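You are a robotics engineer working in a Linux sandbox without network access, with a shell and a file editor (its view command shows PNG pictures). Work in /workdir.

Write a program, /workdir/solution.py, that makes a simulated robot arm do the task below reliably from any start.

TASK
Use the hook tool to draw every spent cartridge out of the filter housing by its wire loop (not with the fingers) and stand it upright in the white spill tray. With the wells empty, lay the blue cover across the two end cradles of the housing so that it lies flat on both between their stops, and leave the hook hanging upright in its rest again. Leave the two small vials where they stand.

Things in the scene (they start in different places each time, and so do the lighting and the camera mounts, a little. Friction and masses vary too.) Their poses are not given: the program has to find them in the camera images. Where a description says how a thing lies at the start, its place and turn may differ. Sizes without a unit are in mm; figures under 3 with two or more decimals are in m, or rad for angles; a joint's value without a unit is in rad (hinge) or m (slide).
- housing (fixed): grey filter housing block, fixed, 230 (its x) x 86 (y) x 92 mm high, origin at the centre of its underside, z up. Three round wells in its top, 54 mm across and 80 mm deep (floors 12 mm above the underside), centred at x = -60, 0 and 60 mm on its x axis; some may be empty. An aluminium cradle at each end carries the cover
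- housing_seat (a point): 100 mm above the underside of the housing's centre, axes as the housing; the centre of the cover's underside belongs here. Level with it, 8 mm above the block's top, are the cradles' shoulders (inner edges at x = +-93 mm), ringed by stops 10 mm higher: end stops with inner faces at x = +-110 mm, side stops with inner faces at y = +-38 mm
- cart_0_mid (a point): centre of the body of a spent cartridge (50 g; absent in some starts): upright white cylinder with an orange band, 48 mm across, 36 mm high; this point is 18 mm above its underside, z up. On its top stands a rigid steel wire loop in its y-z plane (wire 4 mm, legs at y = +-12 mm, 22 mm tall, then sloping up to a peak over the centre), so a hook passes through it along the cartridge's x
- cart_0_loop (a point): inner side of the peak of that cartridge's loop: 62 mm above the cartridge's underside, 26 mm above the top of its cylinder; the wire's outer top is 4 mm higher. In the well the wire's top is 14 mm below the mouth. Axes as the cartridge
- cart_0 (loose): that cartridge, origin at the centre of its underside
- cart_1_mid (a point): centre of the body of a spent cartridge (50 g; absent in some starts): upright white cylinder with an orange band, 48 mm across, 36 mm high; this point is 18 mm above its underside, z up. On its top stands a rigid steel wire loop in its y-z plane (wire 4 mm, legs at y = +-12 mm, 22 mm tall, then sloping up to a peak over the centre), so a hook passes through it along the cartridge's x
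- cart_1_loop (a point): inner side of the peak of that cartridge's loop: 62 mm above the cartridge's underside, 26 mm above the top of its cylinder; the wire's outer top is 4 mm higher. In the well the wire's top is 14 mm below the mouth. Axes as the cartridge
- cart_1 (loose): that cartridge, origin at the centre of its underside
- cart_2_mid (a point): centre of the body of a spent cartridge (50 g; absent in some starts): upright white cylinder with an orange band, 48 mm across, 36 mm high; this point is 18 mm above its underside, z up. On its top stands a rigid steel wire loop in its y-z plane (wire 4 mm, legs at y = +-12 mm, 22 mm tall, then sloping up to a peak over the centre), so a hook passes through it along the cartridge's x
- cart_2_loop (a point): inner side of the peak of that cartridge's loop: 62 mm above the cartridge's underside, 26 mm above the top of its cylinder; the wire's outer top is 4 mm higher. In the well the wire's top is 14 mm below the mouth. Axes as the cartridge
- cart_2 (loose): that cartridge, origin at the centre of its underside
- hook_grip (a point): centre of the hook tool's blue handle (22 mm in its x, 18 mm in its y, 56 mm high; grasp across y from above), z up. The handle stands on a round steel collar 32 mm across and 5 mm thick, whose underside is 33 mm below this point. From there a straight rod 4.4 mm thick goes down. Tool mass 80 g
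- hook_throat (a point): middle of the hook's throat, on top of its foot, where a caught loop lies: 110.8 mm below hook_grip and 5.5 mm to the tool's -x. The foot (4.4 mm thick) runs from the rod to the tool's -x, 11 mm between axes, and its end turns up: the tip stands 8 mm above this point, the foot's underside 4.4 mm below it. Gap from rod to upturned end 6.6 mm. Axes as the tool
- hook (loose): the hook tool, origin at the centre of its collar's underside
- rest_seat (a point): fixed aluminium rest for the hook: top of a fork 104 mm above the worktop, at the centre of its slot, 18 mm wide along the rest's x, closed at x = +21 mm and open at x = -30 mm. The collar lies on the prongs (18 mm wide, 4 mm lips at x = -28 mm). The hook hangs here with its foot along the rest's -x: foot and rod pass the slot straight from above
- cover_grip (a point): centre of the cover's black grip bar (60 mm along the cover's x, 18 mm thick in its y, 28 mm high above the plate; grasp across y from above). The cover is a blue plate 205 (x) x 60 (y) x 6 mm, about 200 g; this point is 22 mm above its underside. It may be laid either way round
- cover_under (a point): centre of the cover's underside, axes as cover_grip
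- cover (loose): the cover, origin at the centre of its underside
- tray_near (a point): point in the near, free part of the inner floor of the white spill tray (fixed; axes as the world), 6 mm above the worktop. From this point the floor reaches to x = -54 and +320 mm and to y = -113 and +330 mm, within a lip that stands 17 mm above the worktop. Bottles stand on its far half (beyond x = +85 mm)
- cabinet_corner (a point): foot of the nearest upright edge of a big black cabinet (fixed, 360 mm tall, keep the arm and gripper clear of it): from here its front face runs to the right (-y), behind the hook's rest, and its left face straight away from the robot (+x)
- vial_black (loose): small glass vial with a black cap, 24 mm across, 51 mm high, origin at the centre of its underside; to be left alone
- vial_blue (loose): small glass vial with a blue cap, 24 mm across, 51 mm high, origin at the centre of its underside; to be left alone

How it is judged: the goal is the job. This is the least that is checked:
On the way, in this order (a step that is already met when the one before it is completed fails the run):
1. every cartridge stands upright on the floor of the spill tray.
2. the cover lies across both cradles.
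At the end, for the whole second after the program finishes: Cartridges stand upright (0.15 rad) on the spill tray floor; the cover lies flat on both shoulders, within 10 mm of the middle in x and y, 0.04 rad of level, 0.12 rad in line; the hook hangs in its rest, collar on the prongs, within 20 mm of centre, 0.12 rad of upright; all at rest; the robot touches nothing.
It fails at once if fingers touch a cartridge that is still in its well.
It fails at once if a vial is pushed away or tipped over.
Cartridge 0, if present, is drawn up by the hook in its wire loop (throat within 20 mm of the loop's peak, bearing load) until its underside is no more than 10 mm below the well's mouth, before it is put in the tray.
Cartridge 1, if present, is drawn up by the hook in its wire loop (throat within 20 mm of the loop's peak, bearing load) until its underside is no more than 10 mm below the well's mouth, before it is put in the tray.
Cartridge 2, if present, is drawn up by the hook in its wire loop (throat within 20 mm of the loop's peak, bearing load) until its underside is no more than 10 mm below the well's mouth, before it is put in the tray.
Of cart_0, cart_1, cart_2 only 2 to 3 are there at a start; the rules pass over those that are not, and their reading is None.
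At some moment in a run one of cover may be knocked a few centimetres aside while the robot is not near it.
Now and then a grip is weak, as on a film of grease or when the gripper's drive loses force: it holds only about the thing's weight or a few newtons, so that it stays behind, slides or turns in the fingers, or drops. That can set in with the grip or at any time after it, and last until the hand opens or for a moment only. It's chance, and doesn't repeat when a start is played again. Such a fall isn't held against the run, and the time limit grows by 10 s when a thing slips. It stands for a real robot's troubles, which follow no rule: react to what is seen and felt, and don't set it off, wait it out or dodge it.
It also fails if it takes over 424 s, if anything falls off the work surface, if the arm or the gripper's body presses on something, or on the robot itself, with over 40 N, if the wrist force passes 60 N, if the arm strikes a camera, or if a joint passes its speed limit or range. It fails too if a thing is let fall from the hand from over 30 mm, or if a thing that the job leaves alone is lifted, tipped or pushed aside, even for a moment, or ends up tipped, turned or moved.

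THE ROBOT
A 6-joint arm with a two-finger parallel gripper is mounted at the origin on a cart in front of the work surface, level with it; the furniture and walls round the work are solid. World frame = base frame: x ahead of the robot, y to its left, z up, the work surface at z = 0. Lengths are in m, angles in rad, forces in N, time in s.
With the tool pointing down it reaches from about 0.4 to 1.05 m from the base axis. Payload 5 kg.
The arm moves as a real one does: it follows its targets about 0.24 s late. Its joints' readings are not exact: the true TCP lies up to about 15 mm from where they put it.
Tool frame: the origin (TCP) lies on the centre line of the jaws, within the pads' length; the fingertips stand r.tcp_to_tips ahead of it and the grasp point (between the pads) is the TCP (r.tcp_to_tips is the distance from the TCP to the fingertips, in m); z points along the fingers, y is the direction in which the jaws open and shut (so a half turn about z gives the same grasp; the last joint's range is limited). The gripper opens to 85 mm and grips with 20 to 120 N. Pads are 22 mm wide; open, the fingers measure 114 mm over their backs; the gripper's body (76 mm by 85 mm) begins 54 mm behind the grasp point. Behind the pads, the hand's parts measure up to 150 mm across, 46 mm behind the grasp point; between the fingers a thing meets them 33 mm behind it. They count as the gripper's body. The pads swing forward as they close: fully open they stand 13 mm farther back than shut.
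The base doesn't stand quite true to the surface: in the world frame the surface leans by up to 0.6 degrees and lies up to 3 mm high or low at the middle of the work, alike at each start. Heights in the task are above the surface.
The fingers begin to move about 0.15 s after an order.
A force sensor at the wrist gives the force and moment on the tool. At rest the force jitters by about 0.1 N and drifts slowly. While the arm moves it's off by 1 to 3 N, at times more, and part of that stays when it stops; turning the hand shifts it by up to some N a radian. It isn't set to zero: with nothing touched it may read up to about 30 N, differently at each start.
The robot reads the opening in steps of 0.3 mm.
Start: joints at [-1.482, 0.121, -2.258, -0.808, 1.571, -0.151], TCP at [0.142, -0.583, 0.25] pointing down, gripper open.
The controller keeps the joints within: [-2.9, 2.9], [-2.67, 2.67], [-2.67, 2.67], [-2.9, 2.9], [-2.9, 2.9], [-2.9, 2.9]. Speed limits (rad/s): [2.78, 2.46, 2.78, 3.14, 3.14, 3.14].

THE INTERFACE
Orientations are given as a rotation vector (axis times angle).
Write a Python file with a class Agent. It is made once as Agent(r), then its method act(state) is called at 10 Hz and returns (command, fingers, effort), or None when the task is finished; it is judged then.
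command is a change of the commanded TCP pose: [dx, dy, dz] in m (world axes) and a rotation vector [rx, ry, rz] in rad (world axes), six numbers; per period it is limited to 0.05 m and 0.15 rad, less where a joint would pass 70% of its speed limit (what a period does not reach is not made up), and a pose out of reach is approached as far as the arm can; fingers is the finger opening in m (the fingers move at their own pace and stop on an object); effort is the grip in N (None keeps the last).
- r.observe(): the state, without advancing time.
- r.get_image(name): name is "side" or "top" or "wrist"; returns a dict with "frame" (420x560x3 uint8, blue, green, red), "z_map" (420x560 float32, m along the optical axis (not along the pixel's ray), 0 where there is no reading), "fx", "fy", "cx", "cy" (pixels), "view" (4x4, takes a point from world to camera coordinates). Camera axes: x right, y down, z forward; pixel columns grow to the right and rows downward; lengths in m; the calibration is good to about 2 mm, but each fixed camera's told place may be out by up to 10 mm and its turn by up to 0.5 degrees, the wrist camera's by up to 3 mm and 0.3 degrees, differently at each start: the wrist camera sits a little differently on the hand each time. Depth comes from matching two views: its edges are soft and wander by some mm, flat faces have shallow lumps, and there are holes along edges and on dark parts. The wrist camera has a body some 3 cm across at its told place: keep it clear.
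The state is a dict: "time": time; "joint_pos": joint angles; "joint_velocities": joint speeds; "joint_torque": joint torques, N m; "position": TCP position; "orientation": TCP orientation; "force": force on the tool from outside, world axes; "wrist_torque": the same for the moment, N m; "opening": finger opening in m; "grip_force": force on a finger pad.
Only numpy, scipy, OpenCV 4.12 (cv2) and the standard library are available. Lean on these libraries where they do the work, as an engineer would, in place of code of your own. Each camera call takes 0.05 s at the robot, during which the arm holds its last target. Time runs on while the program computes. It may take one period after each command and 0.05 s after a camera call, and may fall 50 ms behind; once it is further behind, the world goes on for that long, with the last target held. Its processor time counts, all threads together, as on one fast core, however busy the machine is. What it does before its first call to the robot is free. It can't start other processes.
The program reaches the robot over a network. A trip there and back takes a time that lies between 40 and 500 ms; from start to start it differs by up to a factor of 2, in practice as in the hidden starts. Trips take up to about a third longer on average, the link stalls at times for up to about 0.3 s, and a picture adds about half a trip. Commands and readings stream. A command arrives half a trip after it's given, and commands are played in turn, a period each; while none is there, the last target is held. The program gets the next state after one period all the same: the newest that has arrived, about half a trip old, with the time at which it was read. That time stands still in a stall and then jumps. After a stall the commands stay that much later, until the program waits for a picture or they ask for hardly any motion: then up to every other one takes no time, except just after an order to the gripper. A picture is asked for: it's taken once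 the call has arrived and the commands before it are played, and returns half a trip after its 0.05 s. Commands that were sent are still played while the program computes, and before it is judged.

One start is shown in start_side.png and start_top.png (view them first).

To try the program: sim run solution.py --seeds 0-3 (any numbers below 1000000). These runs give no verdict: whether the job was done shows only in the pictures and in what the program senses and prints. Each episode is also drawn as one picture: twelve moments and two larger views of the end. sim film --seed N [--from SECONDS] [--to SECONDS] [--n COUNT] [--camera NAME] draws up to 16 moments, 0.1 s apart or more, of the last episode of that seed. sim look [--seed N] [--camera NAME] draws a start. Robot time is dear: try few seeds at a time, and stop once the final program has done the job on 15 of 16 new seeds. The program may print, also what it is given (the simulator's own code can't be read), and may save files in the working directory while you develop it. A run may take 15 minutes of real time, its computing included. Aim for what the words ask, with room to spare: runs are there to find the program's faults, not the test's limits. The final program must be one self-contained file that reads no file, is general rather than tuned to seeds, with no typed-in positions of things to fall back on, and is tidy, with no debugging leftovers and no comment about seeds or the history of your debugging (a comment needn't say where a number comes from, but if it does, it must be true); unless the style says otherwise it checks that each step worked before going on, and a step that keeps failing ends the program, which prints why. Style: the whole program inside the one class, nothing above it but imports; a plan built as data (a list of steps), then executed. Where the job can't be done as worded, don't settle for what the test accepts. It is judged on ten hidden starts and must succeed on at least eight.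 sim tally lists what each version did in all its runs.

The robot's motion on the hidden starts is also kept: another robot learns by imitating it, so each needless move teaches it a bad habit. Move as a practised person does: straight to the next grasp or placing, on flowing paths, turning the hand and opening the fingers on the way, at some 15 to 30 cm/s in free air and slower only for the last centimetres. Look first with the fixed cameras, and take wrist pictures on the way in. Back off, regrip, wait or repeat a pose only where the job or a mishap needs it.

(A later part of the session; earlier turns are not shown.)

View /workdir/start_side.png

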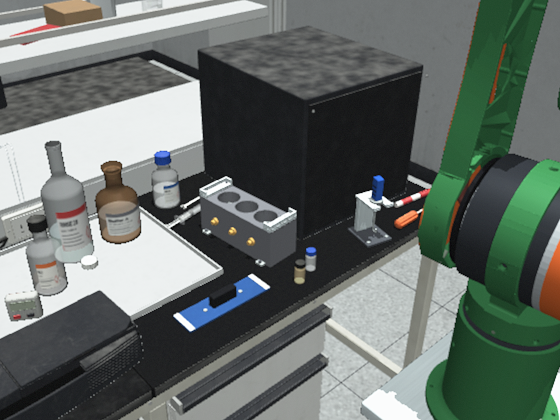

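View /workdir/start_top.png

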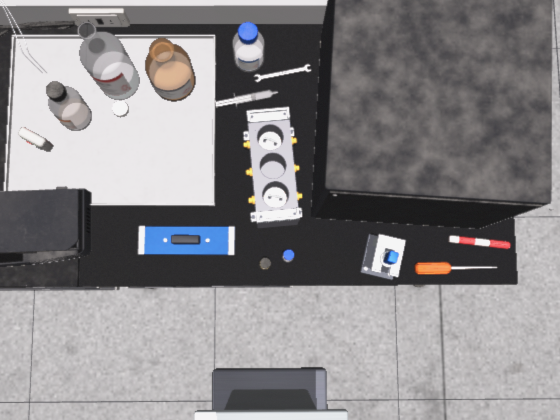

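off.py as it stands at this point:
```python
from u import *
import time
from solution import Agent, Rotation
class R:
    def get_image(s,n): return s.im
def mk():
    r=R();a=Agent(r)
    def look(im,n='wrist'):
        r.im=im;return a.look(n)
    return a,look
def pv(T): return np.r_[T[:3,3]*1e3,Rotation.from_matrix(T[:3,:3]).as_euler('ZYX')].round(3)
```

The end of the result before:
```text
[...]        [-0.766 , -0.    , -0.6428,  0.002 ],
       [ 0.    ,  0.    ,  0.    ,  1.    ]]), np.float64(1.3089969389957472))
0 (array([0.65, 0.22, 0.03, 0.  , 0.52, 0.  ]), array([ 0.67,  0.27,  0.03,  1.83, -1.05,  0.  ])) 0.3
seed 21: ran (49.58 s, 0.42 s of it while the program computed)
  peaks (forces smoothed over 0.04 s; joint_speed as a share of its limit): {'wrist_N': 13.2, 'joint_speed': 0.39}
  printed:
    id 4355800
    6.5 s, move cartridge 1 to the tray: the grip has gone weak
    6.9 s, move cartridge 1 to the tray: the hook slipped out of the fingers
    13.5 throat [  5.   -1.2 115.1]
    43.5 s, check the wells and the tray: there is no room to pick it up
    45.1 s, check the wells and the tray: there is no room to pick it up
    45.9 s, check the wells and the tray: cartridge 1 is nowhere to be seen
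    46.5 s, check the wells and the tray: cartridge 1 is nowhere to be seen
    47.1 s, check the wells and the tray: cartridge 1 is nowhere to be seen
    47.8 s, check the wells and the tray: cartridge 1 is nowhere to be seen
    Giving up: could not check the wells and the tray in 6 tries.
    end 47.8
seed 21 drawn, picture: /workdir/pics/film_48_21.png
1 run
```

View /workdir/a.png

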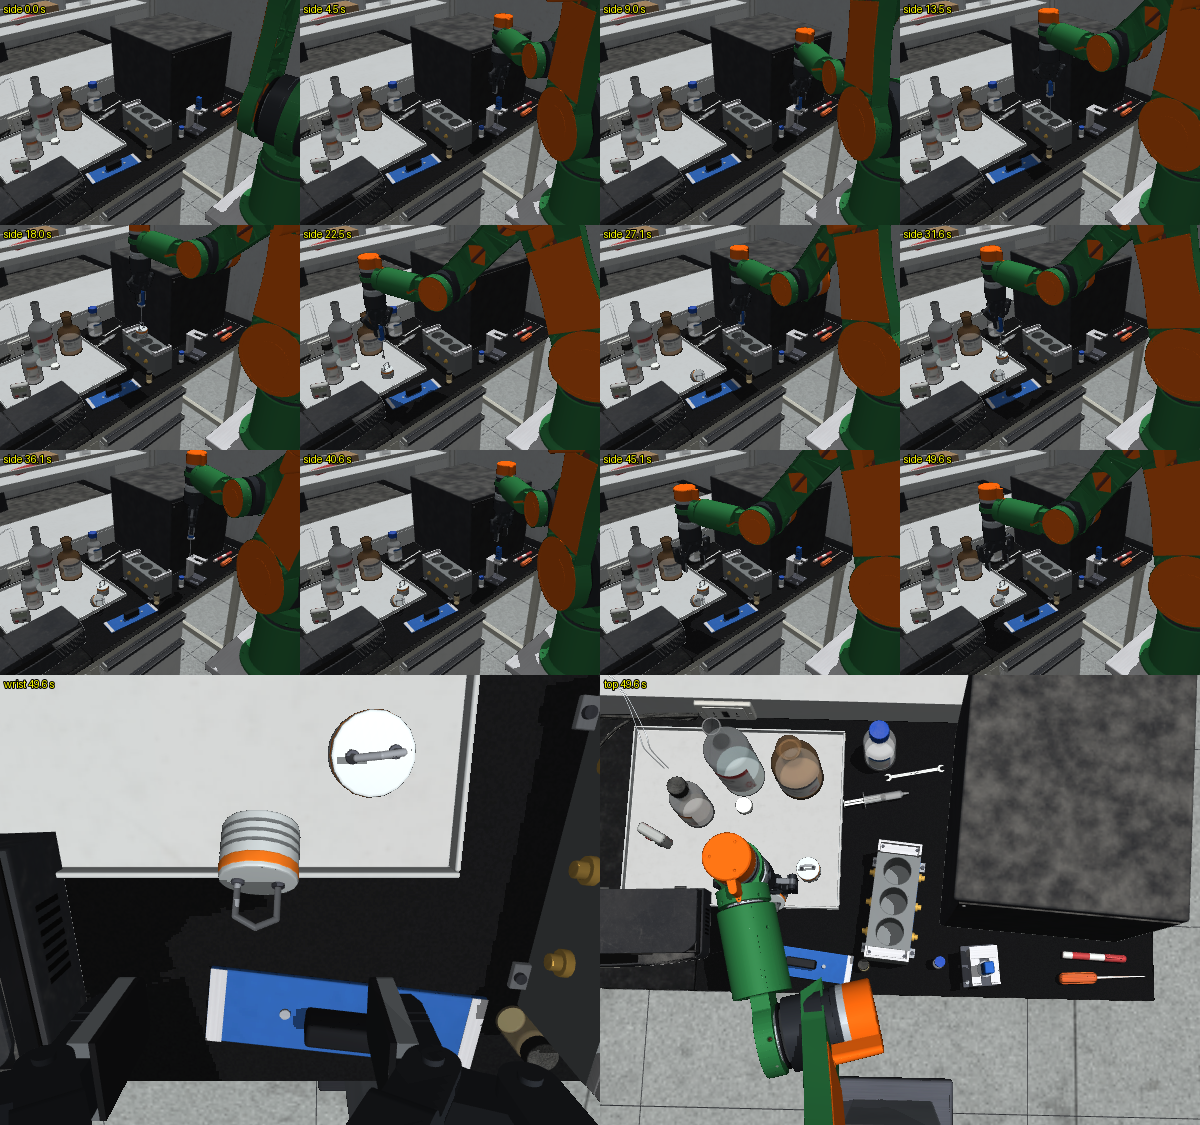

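```bash
cd /workdir; sed -n '/^Logged=Agent/,$p' tip.py > tip.txt; cat solution.py wrap.txt tip.txt > tip.py; sim run tip.py --seeds 21; cp pics/$(ls -t pics | head -1) a.png; cat solution.py | sed -n 1,330p
```

View /workdir/a.png

```text
seed 21: ran (55.15 s, 0.43 s of it while the program computed)
  peaks (forces smoothed over 0.04 s; joint_speed as a share of its limit): {'wrist_N': 12.79, 'joint_speed': 0.43}
  printed:
    id 29108368
    9.6 throat [  4.3  -1.3 115. ]
    27.0 throat [  5.8  -1.2 114.7]
    39.9 s, check the wells and the tray: cartridge 1 was not at its place in the tray
    Job done.
    end 52.9
seed 21 drawn, picture: /workdir/pics/film_49_21.png
1 run
import cv2
import numpy as np
from scipy import ndimage
from scipy.optimize import least_squares
from scipy.spatial.transform import Rotation


class Agent:
    """Draws the cartridges with the hook, hangs the hook up and lays the cover on the housing.

    Poses are 4x4 matrices in the bench frame, whose z = 0 is the worktop as last seen by the
    wrist camera; self.bench takes that frame to the frame of the arm's readings. The hook is held
    with its foot towards the wrist camera, so that foot and loop show in the same picture.
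    Steps are generators that yield one command per period.
    """

    class Mishap(Exception):
        """A step did not have the expected result."""

    TRIES = 6
    FAST, CARRY, SLOW, TOUCH = 0.27, 0.20, 0.07, 0.035

    WELLS = (-0.06, 0.0, 0.06)
    HOUSING_TOP, WELL_FLOOR, SEAT, TRAY_FLOOR = 0.092, 0.012, 0.100, 0.006
    BODY, PEAK = 0.036, 0.062       # cartridge: top of the cylinder, inside of the loop's peak
    PASS_HEIGHT = 0.0465            # throat above a cartridge's underside while passing the loop
    STAND_OFF = 0.0145              # throat behind the loop while the foot goes down or up
    THROAT = (-0.0055, 0.0, -0.1108)
    HUNG = 0.137                    # height of the hook's grip in the rest
    COVER_GRIP = 0.029              # TCP above the cover's underside; the fingertips clear the plate
    HOOK_GRASP = np.diag([-1.0, 1.0, -1.0, 1.0])
    DOWN = np.diag([1.0, -1.0, -1.0, 1.0])

    SHOULDER, WRIST_LINK, WRIST_OFFSET, HAND_LINK = 0.3491, 0.2575, 0.0903, 0.2125
    FOLDED = 0.201                  # shoulder to wrist with the elbow just short of its limit
    LAST_JOINT = 2.86
    HAND_BOXES = [((0, 0, -0.065), (0.022, 0.074, 0.032)),      # knuckles, body, camera: centre, half size
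                  ((0, 0, -0.160), (0.046, 0.050, 0.108)),
                  ((0.078, 0.013, -0.124), (0.025, 0.025, 0.025))]

    def __init__(self, r):
        self.r = r
        self.state = self.free_force = None
        self.target = None          # commanded x, y, z, yaw, pitch, roll
        self.pending = ()           # waypoints that open the next motion
        self.fingers, self.effort = 0.085, 24.0
        self.bench = np.eye(4)
        self.mount = None           # hand frame to wrist camera frame
        self.jaw_offset = 0.0       # where the wrist camera sees the middle of the jaws, in the hand's y
        self.top_shift = np.zeros(2)    # from the top camera's places to the wrist camera's
        self.held = self.in_hand = None
        self.weak_for = 0           # periods for which the grip has felt weak
        self.hooked = None          # the cartridge whose loop the hook may be in
        self.first_view = self.top_housing = None
        self.housing = self.cabinet = self.tray = self.cover = self.rest = None
        self.housing_bench = self.rest_bench = None
        self.spots, self.loop_yaw = {}, {}
        self.plan = [("survey the bench", self.survey, ())]
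        self.program = self.run()

    def act(self, state):
        self.state = state
        self.weak_for = self.weak_for + 1 if self.held and state["grip_force"] < 0.65 * self.effort else 0
        command = next(self.program, None)
        return None if command is None else (command, self.fingers, self.effort)

    # ------------------------------------------------------------------ plan

    def make_plan(self, wells):
        return [
            ("take the hook", self.take_hook, ()),
            *[(f"move cartridge {well} to the tray", self.move_cartridge, (well,)) for well in wells],
            ("hang up the hook", self.hang_hook, ()),
            ("check the wells and the tray", self.check_cartridges, ()),
            ("take the cover", self.take_cover, ()),
            ("lay the cover", self.lay_cover, ()),
            ("check the tray once more", self.check_tray, ()),
        ]

    def run(self):
        while self.plan:
            name, step, args = self.plan.pop(0)
            for attempt in range(self.TRIES):
                try:
                    if attempt:
                        yield from self.back_away()
                    yield from step(*args) or ()
                    break
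                except (self.Mishap, ValueError, cv2.error) as why:
                    print(f"{self.state['time']:.1f} s, {name}: {why}")
            else:
                print(f"Giving up: could not {name} in {self.TRIES} tries.")
                return
        print("Job done.")

    def require(self, condition, why):
        if not condition:
            raise self.Mishap(why)

    def if_seen(self, find, *args):
        try:
            return find(*args)
        except self.Mishap:
            return None

    # ----------------------------------------------------------------- steps

    def survey(self):
        self.target, self.free_force = self.to_vector(self.hand_reading()), self.state["force"]
        self.mount = self.r.get_image("wrist")["view"] @ self.hand_reading()
        top = self.first_view = self.look("top")
        self.housing = self.top_housing = self.find_housing(top)
        self.cabinet = self.find_cabinet(top)
        self.tray = self.find_tray(top)
        self.rest = self.find_rest(top)
        wells = self.full_wells(top, self.housing)
        self.require(wells, "no cartridge is seen in the housing")
        self.spots = {well: self.tray + (0.075, 0.065 + 0.075 * k) for k, well in enumerate(reversed(wells))}
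        self.plan += self.make_plan(wells)

    def take_hook(self):
        hook = yield from self.sight_hook()
        grasp = hook @ self.HOOK_GRASP
        yield from self.move(self.via(self.raised(grasp, 0.05), blend=0.015),
                             self.via(self.raised(grasp, 0.014), 0.1), self.via(grasp, self.TOUCH))
        yield from self.close("hook", self.HOOK_GRASP)
        self.pending = (self.via(self.carrying(self.raised(self.rest, 0.05)), self.CARRY),
                        self.via(self.carrying(self.raised(self.rest, 0.135)), self.CARRY, blend=0.04))

    def sight_hook(self):
        """Pose of the hook in its rest, seen from above; a hook that has fallen is put back first."""
        self.fingers = 0.045
        if self.rest_bench is not None:
            self.bench = self.rest_bench
        yield from self.travel(self.raised(self.rest, 0.08) @ self.HOOK_GRASP)
        picture = self.look()
        if self.rest_bench is None:
            self.rest, self.rest_bench = self.find_hung_hook(picture), self.bench
            return self.rest
        hook = self.if_seen(self.find_hung_hook, picture)
        if hook is None:
            yield from self.retrieve_hook(picture)
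            yield from self.move(self.via(self.raised(self.rest, 0.08) @ self.HOOK_GRASP))
            hook = self.find_hung_hook(self.look())
        return hook

    def move_cartridge(self, well):
        if (yield from self.unload()) == well:
            return
        if self.held == "hook" and not self.grip_is_sound():
            yield from self.hang_hook()
        if self.held != "hook":
            yield from self.take_hook()
        cartridge = yield from self.sight_cartridge(well)
        if cartridge is not None:       # else it fell on the way, and check_tray finds it
            yield from self.draw(well, cartridge)
            yield from self.set_down(well)

    def sight_cartridge(self, well):
        """Pose of the cartridge in a well, seen with the hook just above it; None if the well is empty."""
        if self.housing_bench is not None:
            self.bench = self.housing_bench
        guess = self.pose(*self.well_floor(well), self.loop_yaw.get(well, self.yaw(self.housing)))
        yield from self.travel(self.throat_at(guess, -self.STAND_OFF, 0.115))
        picture = self.look()
        self.hooked = None
        self.measure_hook(picture)
        self.require(self.grip_is_sound(), "the hook has slipped in the fingers")
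        self.housing, self.housing_bench = self.refine_housing(picture), self.bench
        self.top_shift = self.housing[:2, 3] - self.top_housing[:2, 3]
        if well not in self.full_wells(picture, self.housing):
            return None
        wires = {other: self.find_wire(picture, self.well_floor(other)) for other in range(well, 3)}
        self.loop_yaw.update({other: yaw for other, yaw in wires.items() if yaw is not None})
        self.require(well in self.loop_yaw, "the loop is not seen")
        return self.refine_cartridge(picture, self.pose(*self.well_floor(well), self.loop_yaw[well]))

    def draw(self, well, cartridge):
        """Down beside the loop, through it, and up until the cartridge is clear of the well."""
        self.hooked = well
        yield from self.move(
            self.via(self.throat_at(cartridge, -self.STAND_OFF, 0.094), self.CARRY, blend=0.008),
            self.via(self.throat_at(cartridge, -self.STAND_OFF, self.PASS_HEIGHT), self.SLOW, blend=0.001),
            self.via(self.throat_at(cartridge, 0.001, self.PASS_HEIGHT), self.TOUCH, blend=0.001),
            self.via(self.throat_at(cartridge, 0.001, self.PEAK + 0.005), 0.04),
            self.via(self.throat_at(cartridge, 0.0, self.PEAK + 0.105), 0.13))
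        self.require(self.is_hanging(self.look()), "the hook missed the loop")

    def set_down(self, well):
        """Stand the hanging cartridge on its spot, then sink, back out of the loop and rise."""
        place = self.pose(*self.spots[well] + self.top_shift, self.TRAY_FLOOR, self.loop_yaw[well])
        carry = self.PEAK + self.HOUSING_TOP + 0.02
        yield from self.move(self.via(self.throat_at(place, 0, carry), self.CARRY, blend=0.05),
                             self.via(self.throat_at(place, 0, self.PEAK + 0.03), self.CARRY))
        self.require(self.is_hanging(self.look()), "the cartridge has come off the hook")
        clear = -self.STAND_OFF - 0.004
        self.pending = (self.via(self.throat_at(place, 0, self.PEAK + 0.006), self.SLOW),
                        self.via(self.throat_at(place, 0, self.PASS_HEIGHT), self.TOUCH, blend=0.001),
                        self.via(self.throat_at(place, clear, self.PASS_HEIGHT), 0.05, blend=0.003),
                        self.via(self.throat_at(place, clear, 0.145), self.CARRY, blend=0.05))

    def hang_hook(self):
        yield from self.unload()
        if self.held == "hook":
            self.bench = self.rest_bench
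            yield from self.travel(self.carrying(self.raised(self.rest, 0.115)))
            self.hooked = None
            self.measure_hook(self.look())
            self.bench = self.rest_bench
            yield from self.move(self.via(self.carrying(self.raised(self.rest, 0.095)), 0.13, blend=0.008),
                                 self.via(self.carrying(self.raised(self.rest, 0.015)), 0.13),
                                 self.via(self.carrying(self.rest), self.TOUCH))
            yield from self.release(0.045)
        hook = yield from self.sight_hook()
        self.require(self.distance(hook, self.rest) < 0.015, "the hook is not in the middle of its rest")

    def check_cartridges(self):
        top = yield from self.overview()
        for well in self.full_wells(top, self.top_housing):
            self.keep_spot_free(well, top)
            yield from self.move_cartridge(well)
            yield from self.hang_hook()
            raise self.Mishap(f"well {well} was not empty")
        yield from self.check_tray(top)
        self.cover = self.if_seen(self.find_cover, top)

    def check_tray(self, top=None):
        seen = self.find_cartridges(top or (yield from self.overview()))
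        for well, spot in self.spots.items():
            if not any(np.linalg.norm(place[:2] - spot) < 0.02 for place in seen):
                strays = [place for place in seen
                          if all(np.linalg.norm(place[:2] - other) >= 0.02 for other in self.spots.values())]
                self.require(strays, f"cartridge {well} is nowhere to be seen")
                yield from self.retrieve_cartridge(well, min(strays, key=lambda p: np.linalg.norm(p[:2] - spot)))
                raise self.Mishap(f"cartridge {well} was not at its place in the tray")

    def overview(self):
        """Top picture, taken with the hand clear of the tray."""
        if self.target[1] > self.tray[1] - 0.03:
            yield from self.travel(self.raised(self.housing, 0.25) @ self.DOWN)
        return self.look("top")

    def take_cover(self):
        cover = yield from self.sight_cover()
        grip = self.raised(self.DOWN, self.COVER_GRIP) @ self.pose(0, -self.jaw_offset, 0)
        far_edge = cover[0, 3] + np.abs(cover[0, :2]) @ (0.1025, 0.03)
        # Beside the tray's lip the closing fingers must draw the cover away from it, not jam it.
        shy = 0.0035 if abs(self.tray[0] + self.top_shift[0] - far_edge) < 0.025 else 0.0
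        grasp = self.pose(-shy, 0, 0) @ cover @ grip
        yield from self.move(self.via(grasp @ self.pose(0, 0, -0.055), blend=0.025),
                             self.via(grasp @ self.pose(0, 0, -0.018), 0.12), self.via(grasp, self.TOUCH))
        self.cover = None
        yield from self.close("cover", np.linalg.inv(grip), 40.0)
        lift = self.via(self.raised(grasp, 0.15 - cover[2, 3]), self.CARRY, blend=0.04)
        self.bench = self.housing_bench
        beside = self.housing @ self.pose(0, np.clip(cover[1, 3] - self.housing[1, 3], 0, 0.04), self.SEAT + 0.045)
        self.pending = (lift, self.via(self.carrying(beside), blend=0.04))

    def lay_cover(self):
        if self.held != "cover":
            yield from self.take_cover()
        seat = self.raised(self.housing, self.SEAT)
        yield from self.move(self.via(self.carrying(self.raised(seat, 0.03)), self.CARRY))
        picture = self.look()
        self.in_hand = np.linalg.inv(picture["hand"]) @ self.find_cover(picture)
        yield from self.move(self.via(self.carrying(self.raised(seat, 0.018)), self.SLOW, blend=0.005),
                             self.via(self.carrying(self.raised(seat, 0.0005)), self.TOUCH))
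        yield from self.release(0.045)
        yield from self.move(self.via(self.raised(seat, 0.13) @ self.DOWN))
        self.cover = self.find_cover(self.look())
        error = np.linalg.inv(seat) @ self.cover
        self.require(np.abs(error[:2, 3]).max() < 0.008 and abs(error[2, 3]) < 0.003
                     and self.tilt(error) < 0.025 and abs(self.yaw(error)) < 0.08,
                     "the cover does not lie flat between the stops")

    def sight_cover(self):
        """Pose of the cover from above, with the fingers narrow enough to miss a tray lip beside it."""
        self.fingers = 0.032
        for camera in ("wrist", "side", "top"):
            if self.cover is None:
                self.cover = self.if_seen(self.find_cover, self.look(camera))
        self.require(self.cover is not None, "the cover is not seen")
        for _ in range(3):
            expected, self.cover = self.cover, None
            hover = self.pose(*expected[:3, 3] + (0, 0, 0.13), self.yaw(expected)) @ self.DOWN
            if np.linalg.norm(self.target[:2] - hover[:2, 3]) > 0.08:
                self.pending += (self.via(self.raised(hover, 0.06), blend=0.1),)
            yield from self.move(self.via(hover))
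            self.cover = self.find_cover(self.look())
            if self.distance(self.cover, expected) < 0.045:
                return self.cover
        raise self.Mishap("the cover is not where it was seen")

    def grip_is_sound(self):
        return self.weak_for < 4 and self.in_hand[2, 3] < 0.018 and abs(self.in_hand[0, 2]) < 0.12

    def well_floor(self, well):
        return self.apply(self.housing, (self.WELLS[well], 0, self.WELL_FLOOR))

    # -------------------------------------------------------- after a mishap

    def unload(self):
        """Set down a cartridge that a broken-off motion left on the hook; returns its well."""
        if self.held == "hook" and self.hooked is not None and not self.pending and self.is_hanging(self.look()):
            yield from self.set_down(self.hooked)
            return self.hooked
        return None

    def back_away(self):
        yield from self.pause(2)
        self.check_held()
        self.require(self.held in (None, "hook", "cover"), f"the {self.held} could not be stood up")
        height = 0.31 if self.held == "hook" and self.hooked is not None else 0.25 if self.held == "hook" else 0.21
        if self.target[2] < height - 0.01:
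            yield from self.move((np.r_[self.target[:2], height, self.target[3:]], 0.15, 0))

    def inspect(self, place):
        """Wrist picture of a place from above, with the camera turned away from the cabinet."""
        x, y = self.cabinet
        if place[1] > (y if place[0] > x - 0.03 else y + 0.2):
            hover = self.pose(place[0] - 0.005, max(place[1], y + 0.11), 0.2, 0.0)
        else:
            hover = self.pose(min(place[0] + 0.05, x - 0.085), place[1], 0.2, -2.8)
        yield from self.travel(self.raised(hover, max(place[2] - 0.06, 0)) @ self.DOWN)
        return self.look()

    def retrieve_hook(self, view_of_rest):
        """Pick up the fallen hook, slide it into the rest from the open end and turn its foot outwards."""
        top = self.look("top")
        for well in self.full_wells(top, self.top_housing):
```

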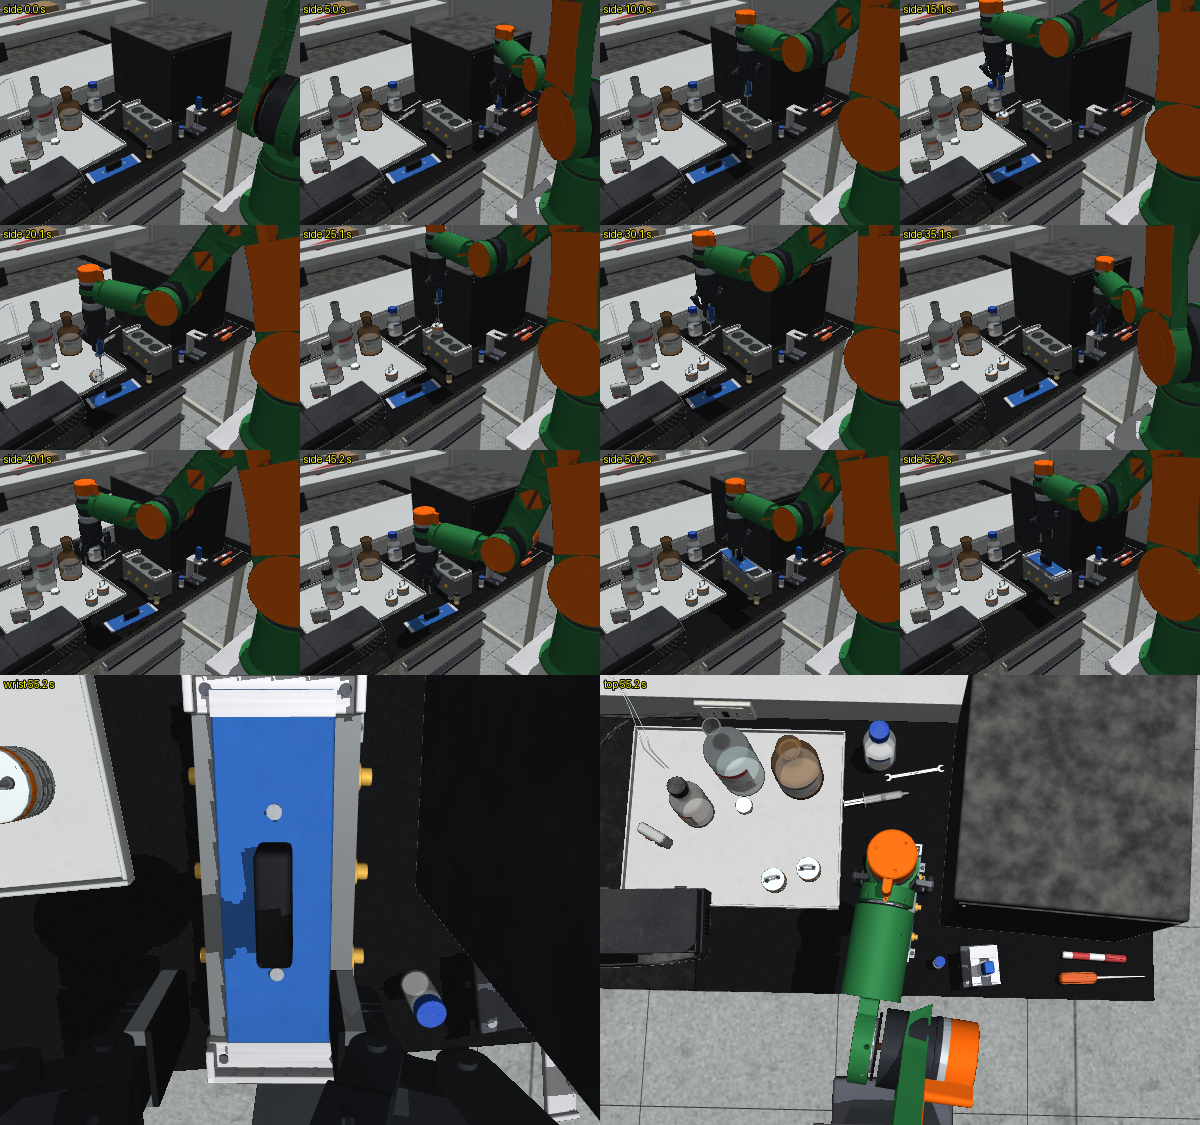

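```bash
cd /workdir; sed -i 's/-.09,/-.095,/g' tip.txt; cat solution.py wrap.txt tip.txt > tip.py; sim run tip.py --seeds 21; cp pics/$(ls -t pics | head -1) a.png
cat > clr.py <<'E'
from off import *
import itertools,sys
B=[((0,0,-.065),(.018,.068,.03)),((0,0,-.13),(.038,.043,.076)),((.078,.013,-.124),(.016,.016,.016))]
P=np.array([np.array(c)+np.array(h)*s for c,h in B for s in itertools.product((-1,-.5,0,.5,1),repeat=3)])
for f in sys.argv[1:]:
    log,ims,v=pickle.load(open(f,'rb'));a,look=mk();t=look(ims[1],'top')
    r=a.regions(abs(t['points'][...,2]-.36)<.015,5000)[0];box=cv2.boxPoints(cv2.minAreaRect(np.float32(t['points'][r][:,:2])))+(v['housing']-a.find_housing(t))[:2,3]
    c=box.mean(0);ax=np.array([box[1]-box[0],box[2]-box[1]]);h=np.linalg.norm(ax,axis=1)/2;ax/=2*h[:,None];D=[]
    for st,_,_,held in log:
        a.state=st;Q=a.apply(a.hand_reading(),P);d=np.c_[abs((Q[:,:2]-c)@ax.T)-h,Q[:,2]-.37];d=np.linalg.norm(d.clip(0),axis=1)
        D.append((round(d.min()*1e3),round(st['time'],1),held,int(d.argmin()//125),st['position'].round(2).tolist()))
    print(f[4:-4],min(d for d in D if d[2]=='hook'),min(d for d in D if d[2] is None))
E
python3 clr.py d/r_*
```

View /workdir/a.png

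```text
seed 21: ran (70.93 s, 0.57 s of it while the program computed)
  peaks (forces smoothed over 0.04 s; joint_speed as a share of its limit): {'wrist_N': 12.31, 'joint_speed': 0.43}
  printed:
    id 17449643
    9.6 throat [  4.6  -1.3 115.1]
    55.8 s, check the wells and the tray: cartridge 1 was not at its place in the tray
    Job done.
    end 68.6
seed 21 drawn, picture: /workdir/pics/film_50_21.png
1 run
10164989 (28, 42.7, 'hook', 1, [0.46, -0.16, 0.17]) (27, 42.8, None, 1, [0.46, -0.16, 0.16])
10468158 (35, 10.3, 'hook', 2, [0.48, 0.02, 0.26]) (38, 5.7, None, 1, [0.46, -0.17, 0.18])
17449643 (20, 23.0, 'hook', 0, [0.64, -0.0, 0.23]) (29, 58.7, None, 0, [0.6, 0.01, 0.25])
22487128 (19, 22.6, 'hook', 0, [0.64, -0.0, 0.23]) (29, 51.2, None, 0, [0.6, 0.01, 0.15])
23698170 (36, 9.8, 'hook', 2, [0.5, 0.04, 0.27]) (34, 48.0, None, 0, [0.47, -0.02, 0.22])
24527254 (10, 31.6, 'hook', 0, [0.69, -0.01, 0.25]) (19, 60.5, None, 0, [0.65, -0.0, 0.15])
29014858 (30, 43.6, 'hook', 2, [0.52, 0.03, 0.27]) (4, 61.1, None, 0, [0.5, -0.05, 0.21])
29108368 (20, 22.9, 'hook', 0, [0.64, -0.0, 0.23]) (29, 51.7, None, 0, [0.6, 0.01, 0.15])
29335573 (1, 13.8, 'hook', 0, [0.6, -0.02, 0.22]) (30, 5.1, None, 1, [0.46, -0.22, 0.22])
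29390632 (30, 43.3, 'hook', 2, [0.51, 0.03, 0.27]) (19, 61.3, None, 0, [0.48, -0.04, 0.21])
29413635 (29, 12.5, 'hook', 0, [0.54, 0.01, 0.18]) (13, 60.5, None, 0, [0.48, -0.06, 0.21])
34421340 (9, 23.6, 'hook', 2, [0.71, -0.01, 0.19]) (15, 46.1, None, 0, [0.66, -0.0, 0.15])
37886423 (32, 13.0, 'hook', 0, [0.57, 0.02, 0.18]) (43, 38.1, None, 1, [0.46, -0.05, 0.22])
37886548 (29, 9.7, 'hook', 2, [0.51, 0.03, 0.27]) (22, 37.8, None, 0, [0.47, -0.07, 0.22])
37886647 (32, 34.4, 'hook', 1, [0.47, -0.19, 0.24]) (20, 38.8, None, 1, [0.48, -0.06, 0.22])
37887571 (35, 8.4, 'hook', 0, [0.45, -0.06, 0.28]) (7, 47.5, None, 0, [0.49, -0.04, 0.22])
39620486 (13, 11.4, 'hook', 0, [0.58, -0.0, 0.24]) (29, 75.5, None, 0, [0.66, 0.01, 0.15])
43392854 (12, 68.4, 'hook', 0, [0.7, -0.01, 0.25]) (16, 93.0, None, 0, [0.66, -0.0, 0.15])
4355800 (19, 26.9, 'hook', 0, [0.64, -0.0, 0.21]) (33, 4.5, None, 1, [0.47, -0.16, 0.22])
43818696 (20, 22.9, 'hook', 0, [0.64, -0.0, 0.23]) (33, 4.5, None, 1, [0.47, -0.16, 0.22])
43821557 (12, 24.2, 'hook', 0, [0.7, -0.01, 0.25]) (15, 45.6, None, 0, [0.66, -0.0, 0.26])
5914404 (26, 10.5, 'hook', 2, [0.51, 0.03, 0.27]) (29, 38.0, None, 1, [0.48, -0.04, 0.22])
59554225 (10, 22.7, 'hook', 0, [0.64, -0.01, 0.25]) (17, 64.5, None, 0, [0.66, -0.0, 0.15])
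61326159 (0, 11.0, 'hook', 0, [0.55, -0.02, 0.25]) (10, 77.7, None, 0, [0.65, -0.01, 0.15])
61430644 (24, 51.0, 'hook', 0, [0.6, 0.01, 0.24]) (18, 66.8, None, 0, [0.49, -0.02, 0.21])
61902491 (43, 50.4, 'hook', 2, [0.49, 0.04, 0.27]) (45, 42.3, None, 1, [0.46, -0.27, 0.16])
63819253 (22, 12.4, 'hook', 0, [0.64, 0.0, 0.21]) (29, 56.6, None, 0, [0.6, 0.01, 0.15])
6663674 (27, 21.9, 'hook', 0, [0.6, 0.01, 0.25]) (32, 5.0, None, 1, [0.47, -0.18, 0.22])
67384951 (17, 12.9, 'hook', 0, [0.59, 0.0, 0.18]) (38, 48.1, None, 0, [0.45, -0.05, 0.28])
68836106 (48, 5.8, 'hook', 1, [0.46, -0.27, 0.15]) (48, 4.7, None, 1, [0.46, -0.27, 0.19])
70510828 (27, 11.8, 'hook', 0, [0.58, 0.01, 0.18]) (34, 4.5, None, 1, [0.47, -0.16, 0.22])
7159629 (14, 11.2, 'hook', 0, [0.57, -0.0, 0.24]) (42, 19.7, None, 0, [0.45, -0.06, 0.28])
72709807 (30, 12.4, 'hook', 0, [0.53, 0.01, 0.25]) (36, 29.1, None, 1, [0.47, -0.17, 0.22])
7739414 (31, 32.8, 'hook', 0, [0.69, 0.01, 0.18]) (30, 47.0, None, 0, [0.47, -0.05, 0.22])
8031070 (19, 12.4, 'hook', 0, [0.57, 0.0, 0.22]) (28, 56.6, None, 0, [0.65, 0.01, 0.15])
85675296 (36, 9.0, 'hook', 0, [0.46, -0.07, 0.28]) (32, 26.2, None, 0, [0.46, -0.06, 0.28])
88406246 (27, 11.4, 'hook', 0, [0.58, 0.01, 0.21]) (33, 26.8, None, 0, [0.46, -0.06, 0.28])
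88406394 (14, 11.4, 'hook', 0, [0.57, -0.0, 0.24]) (35, 45.5, None, 2, [0.47, 0.01, 0.27])
9210557 (34, 10.8, 'hook', 2, [0.51, 0.03, 0.27]) (30, 39.8, None, 1, [0.47, -0.05, 0.22])
99989724 (34, 62.2, 'hook', 2, [0.48, 0.02, 0.27]) (12, 52.3, None, 0, [0.46, -0.17, 0.19])
```

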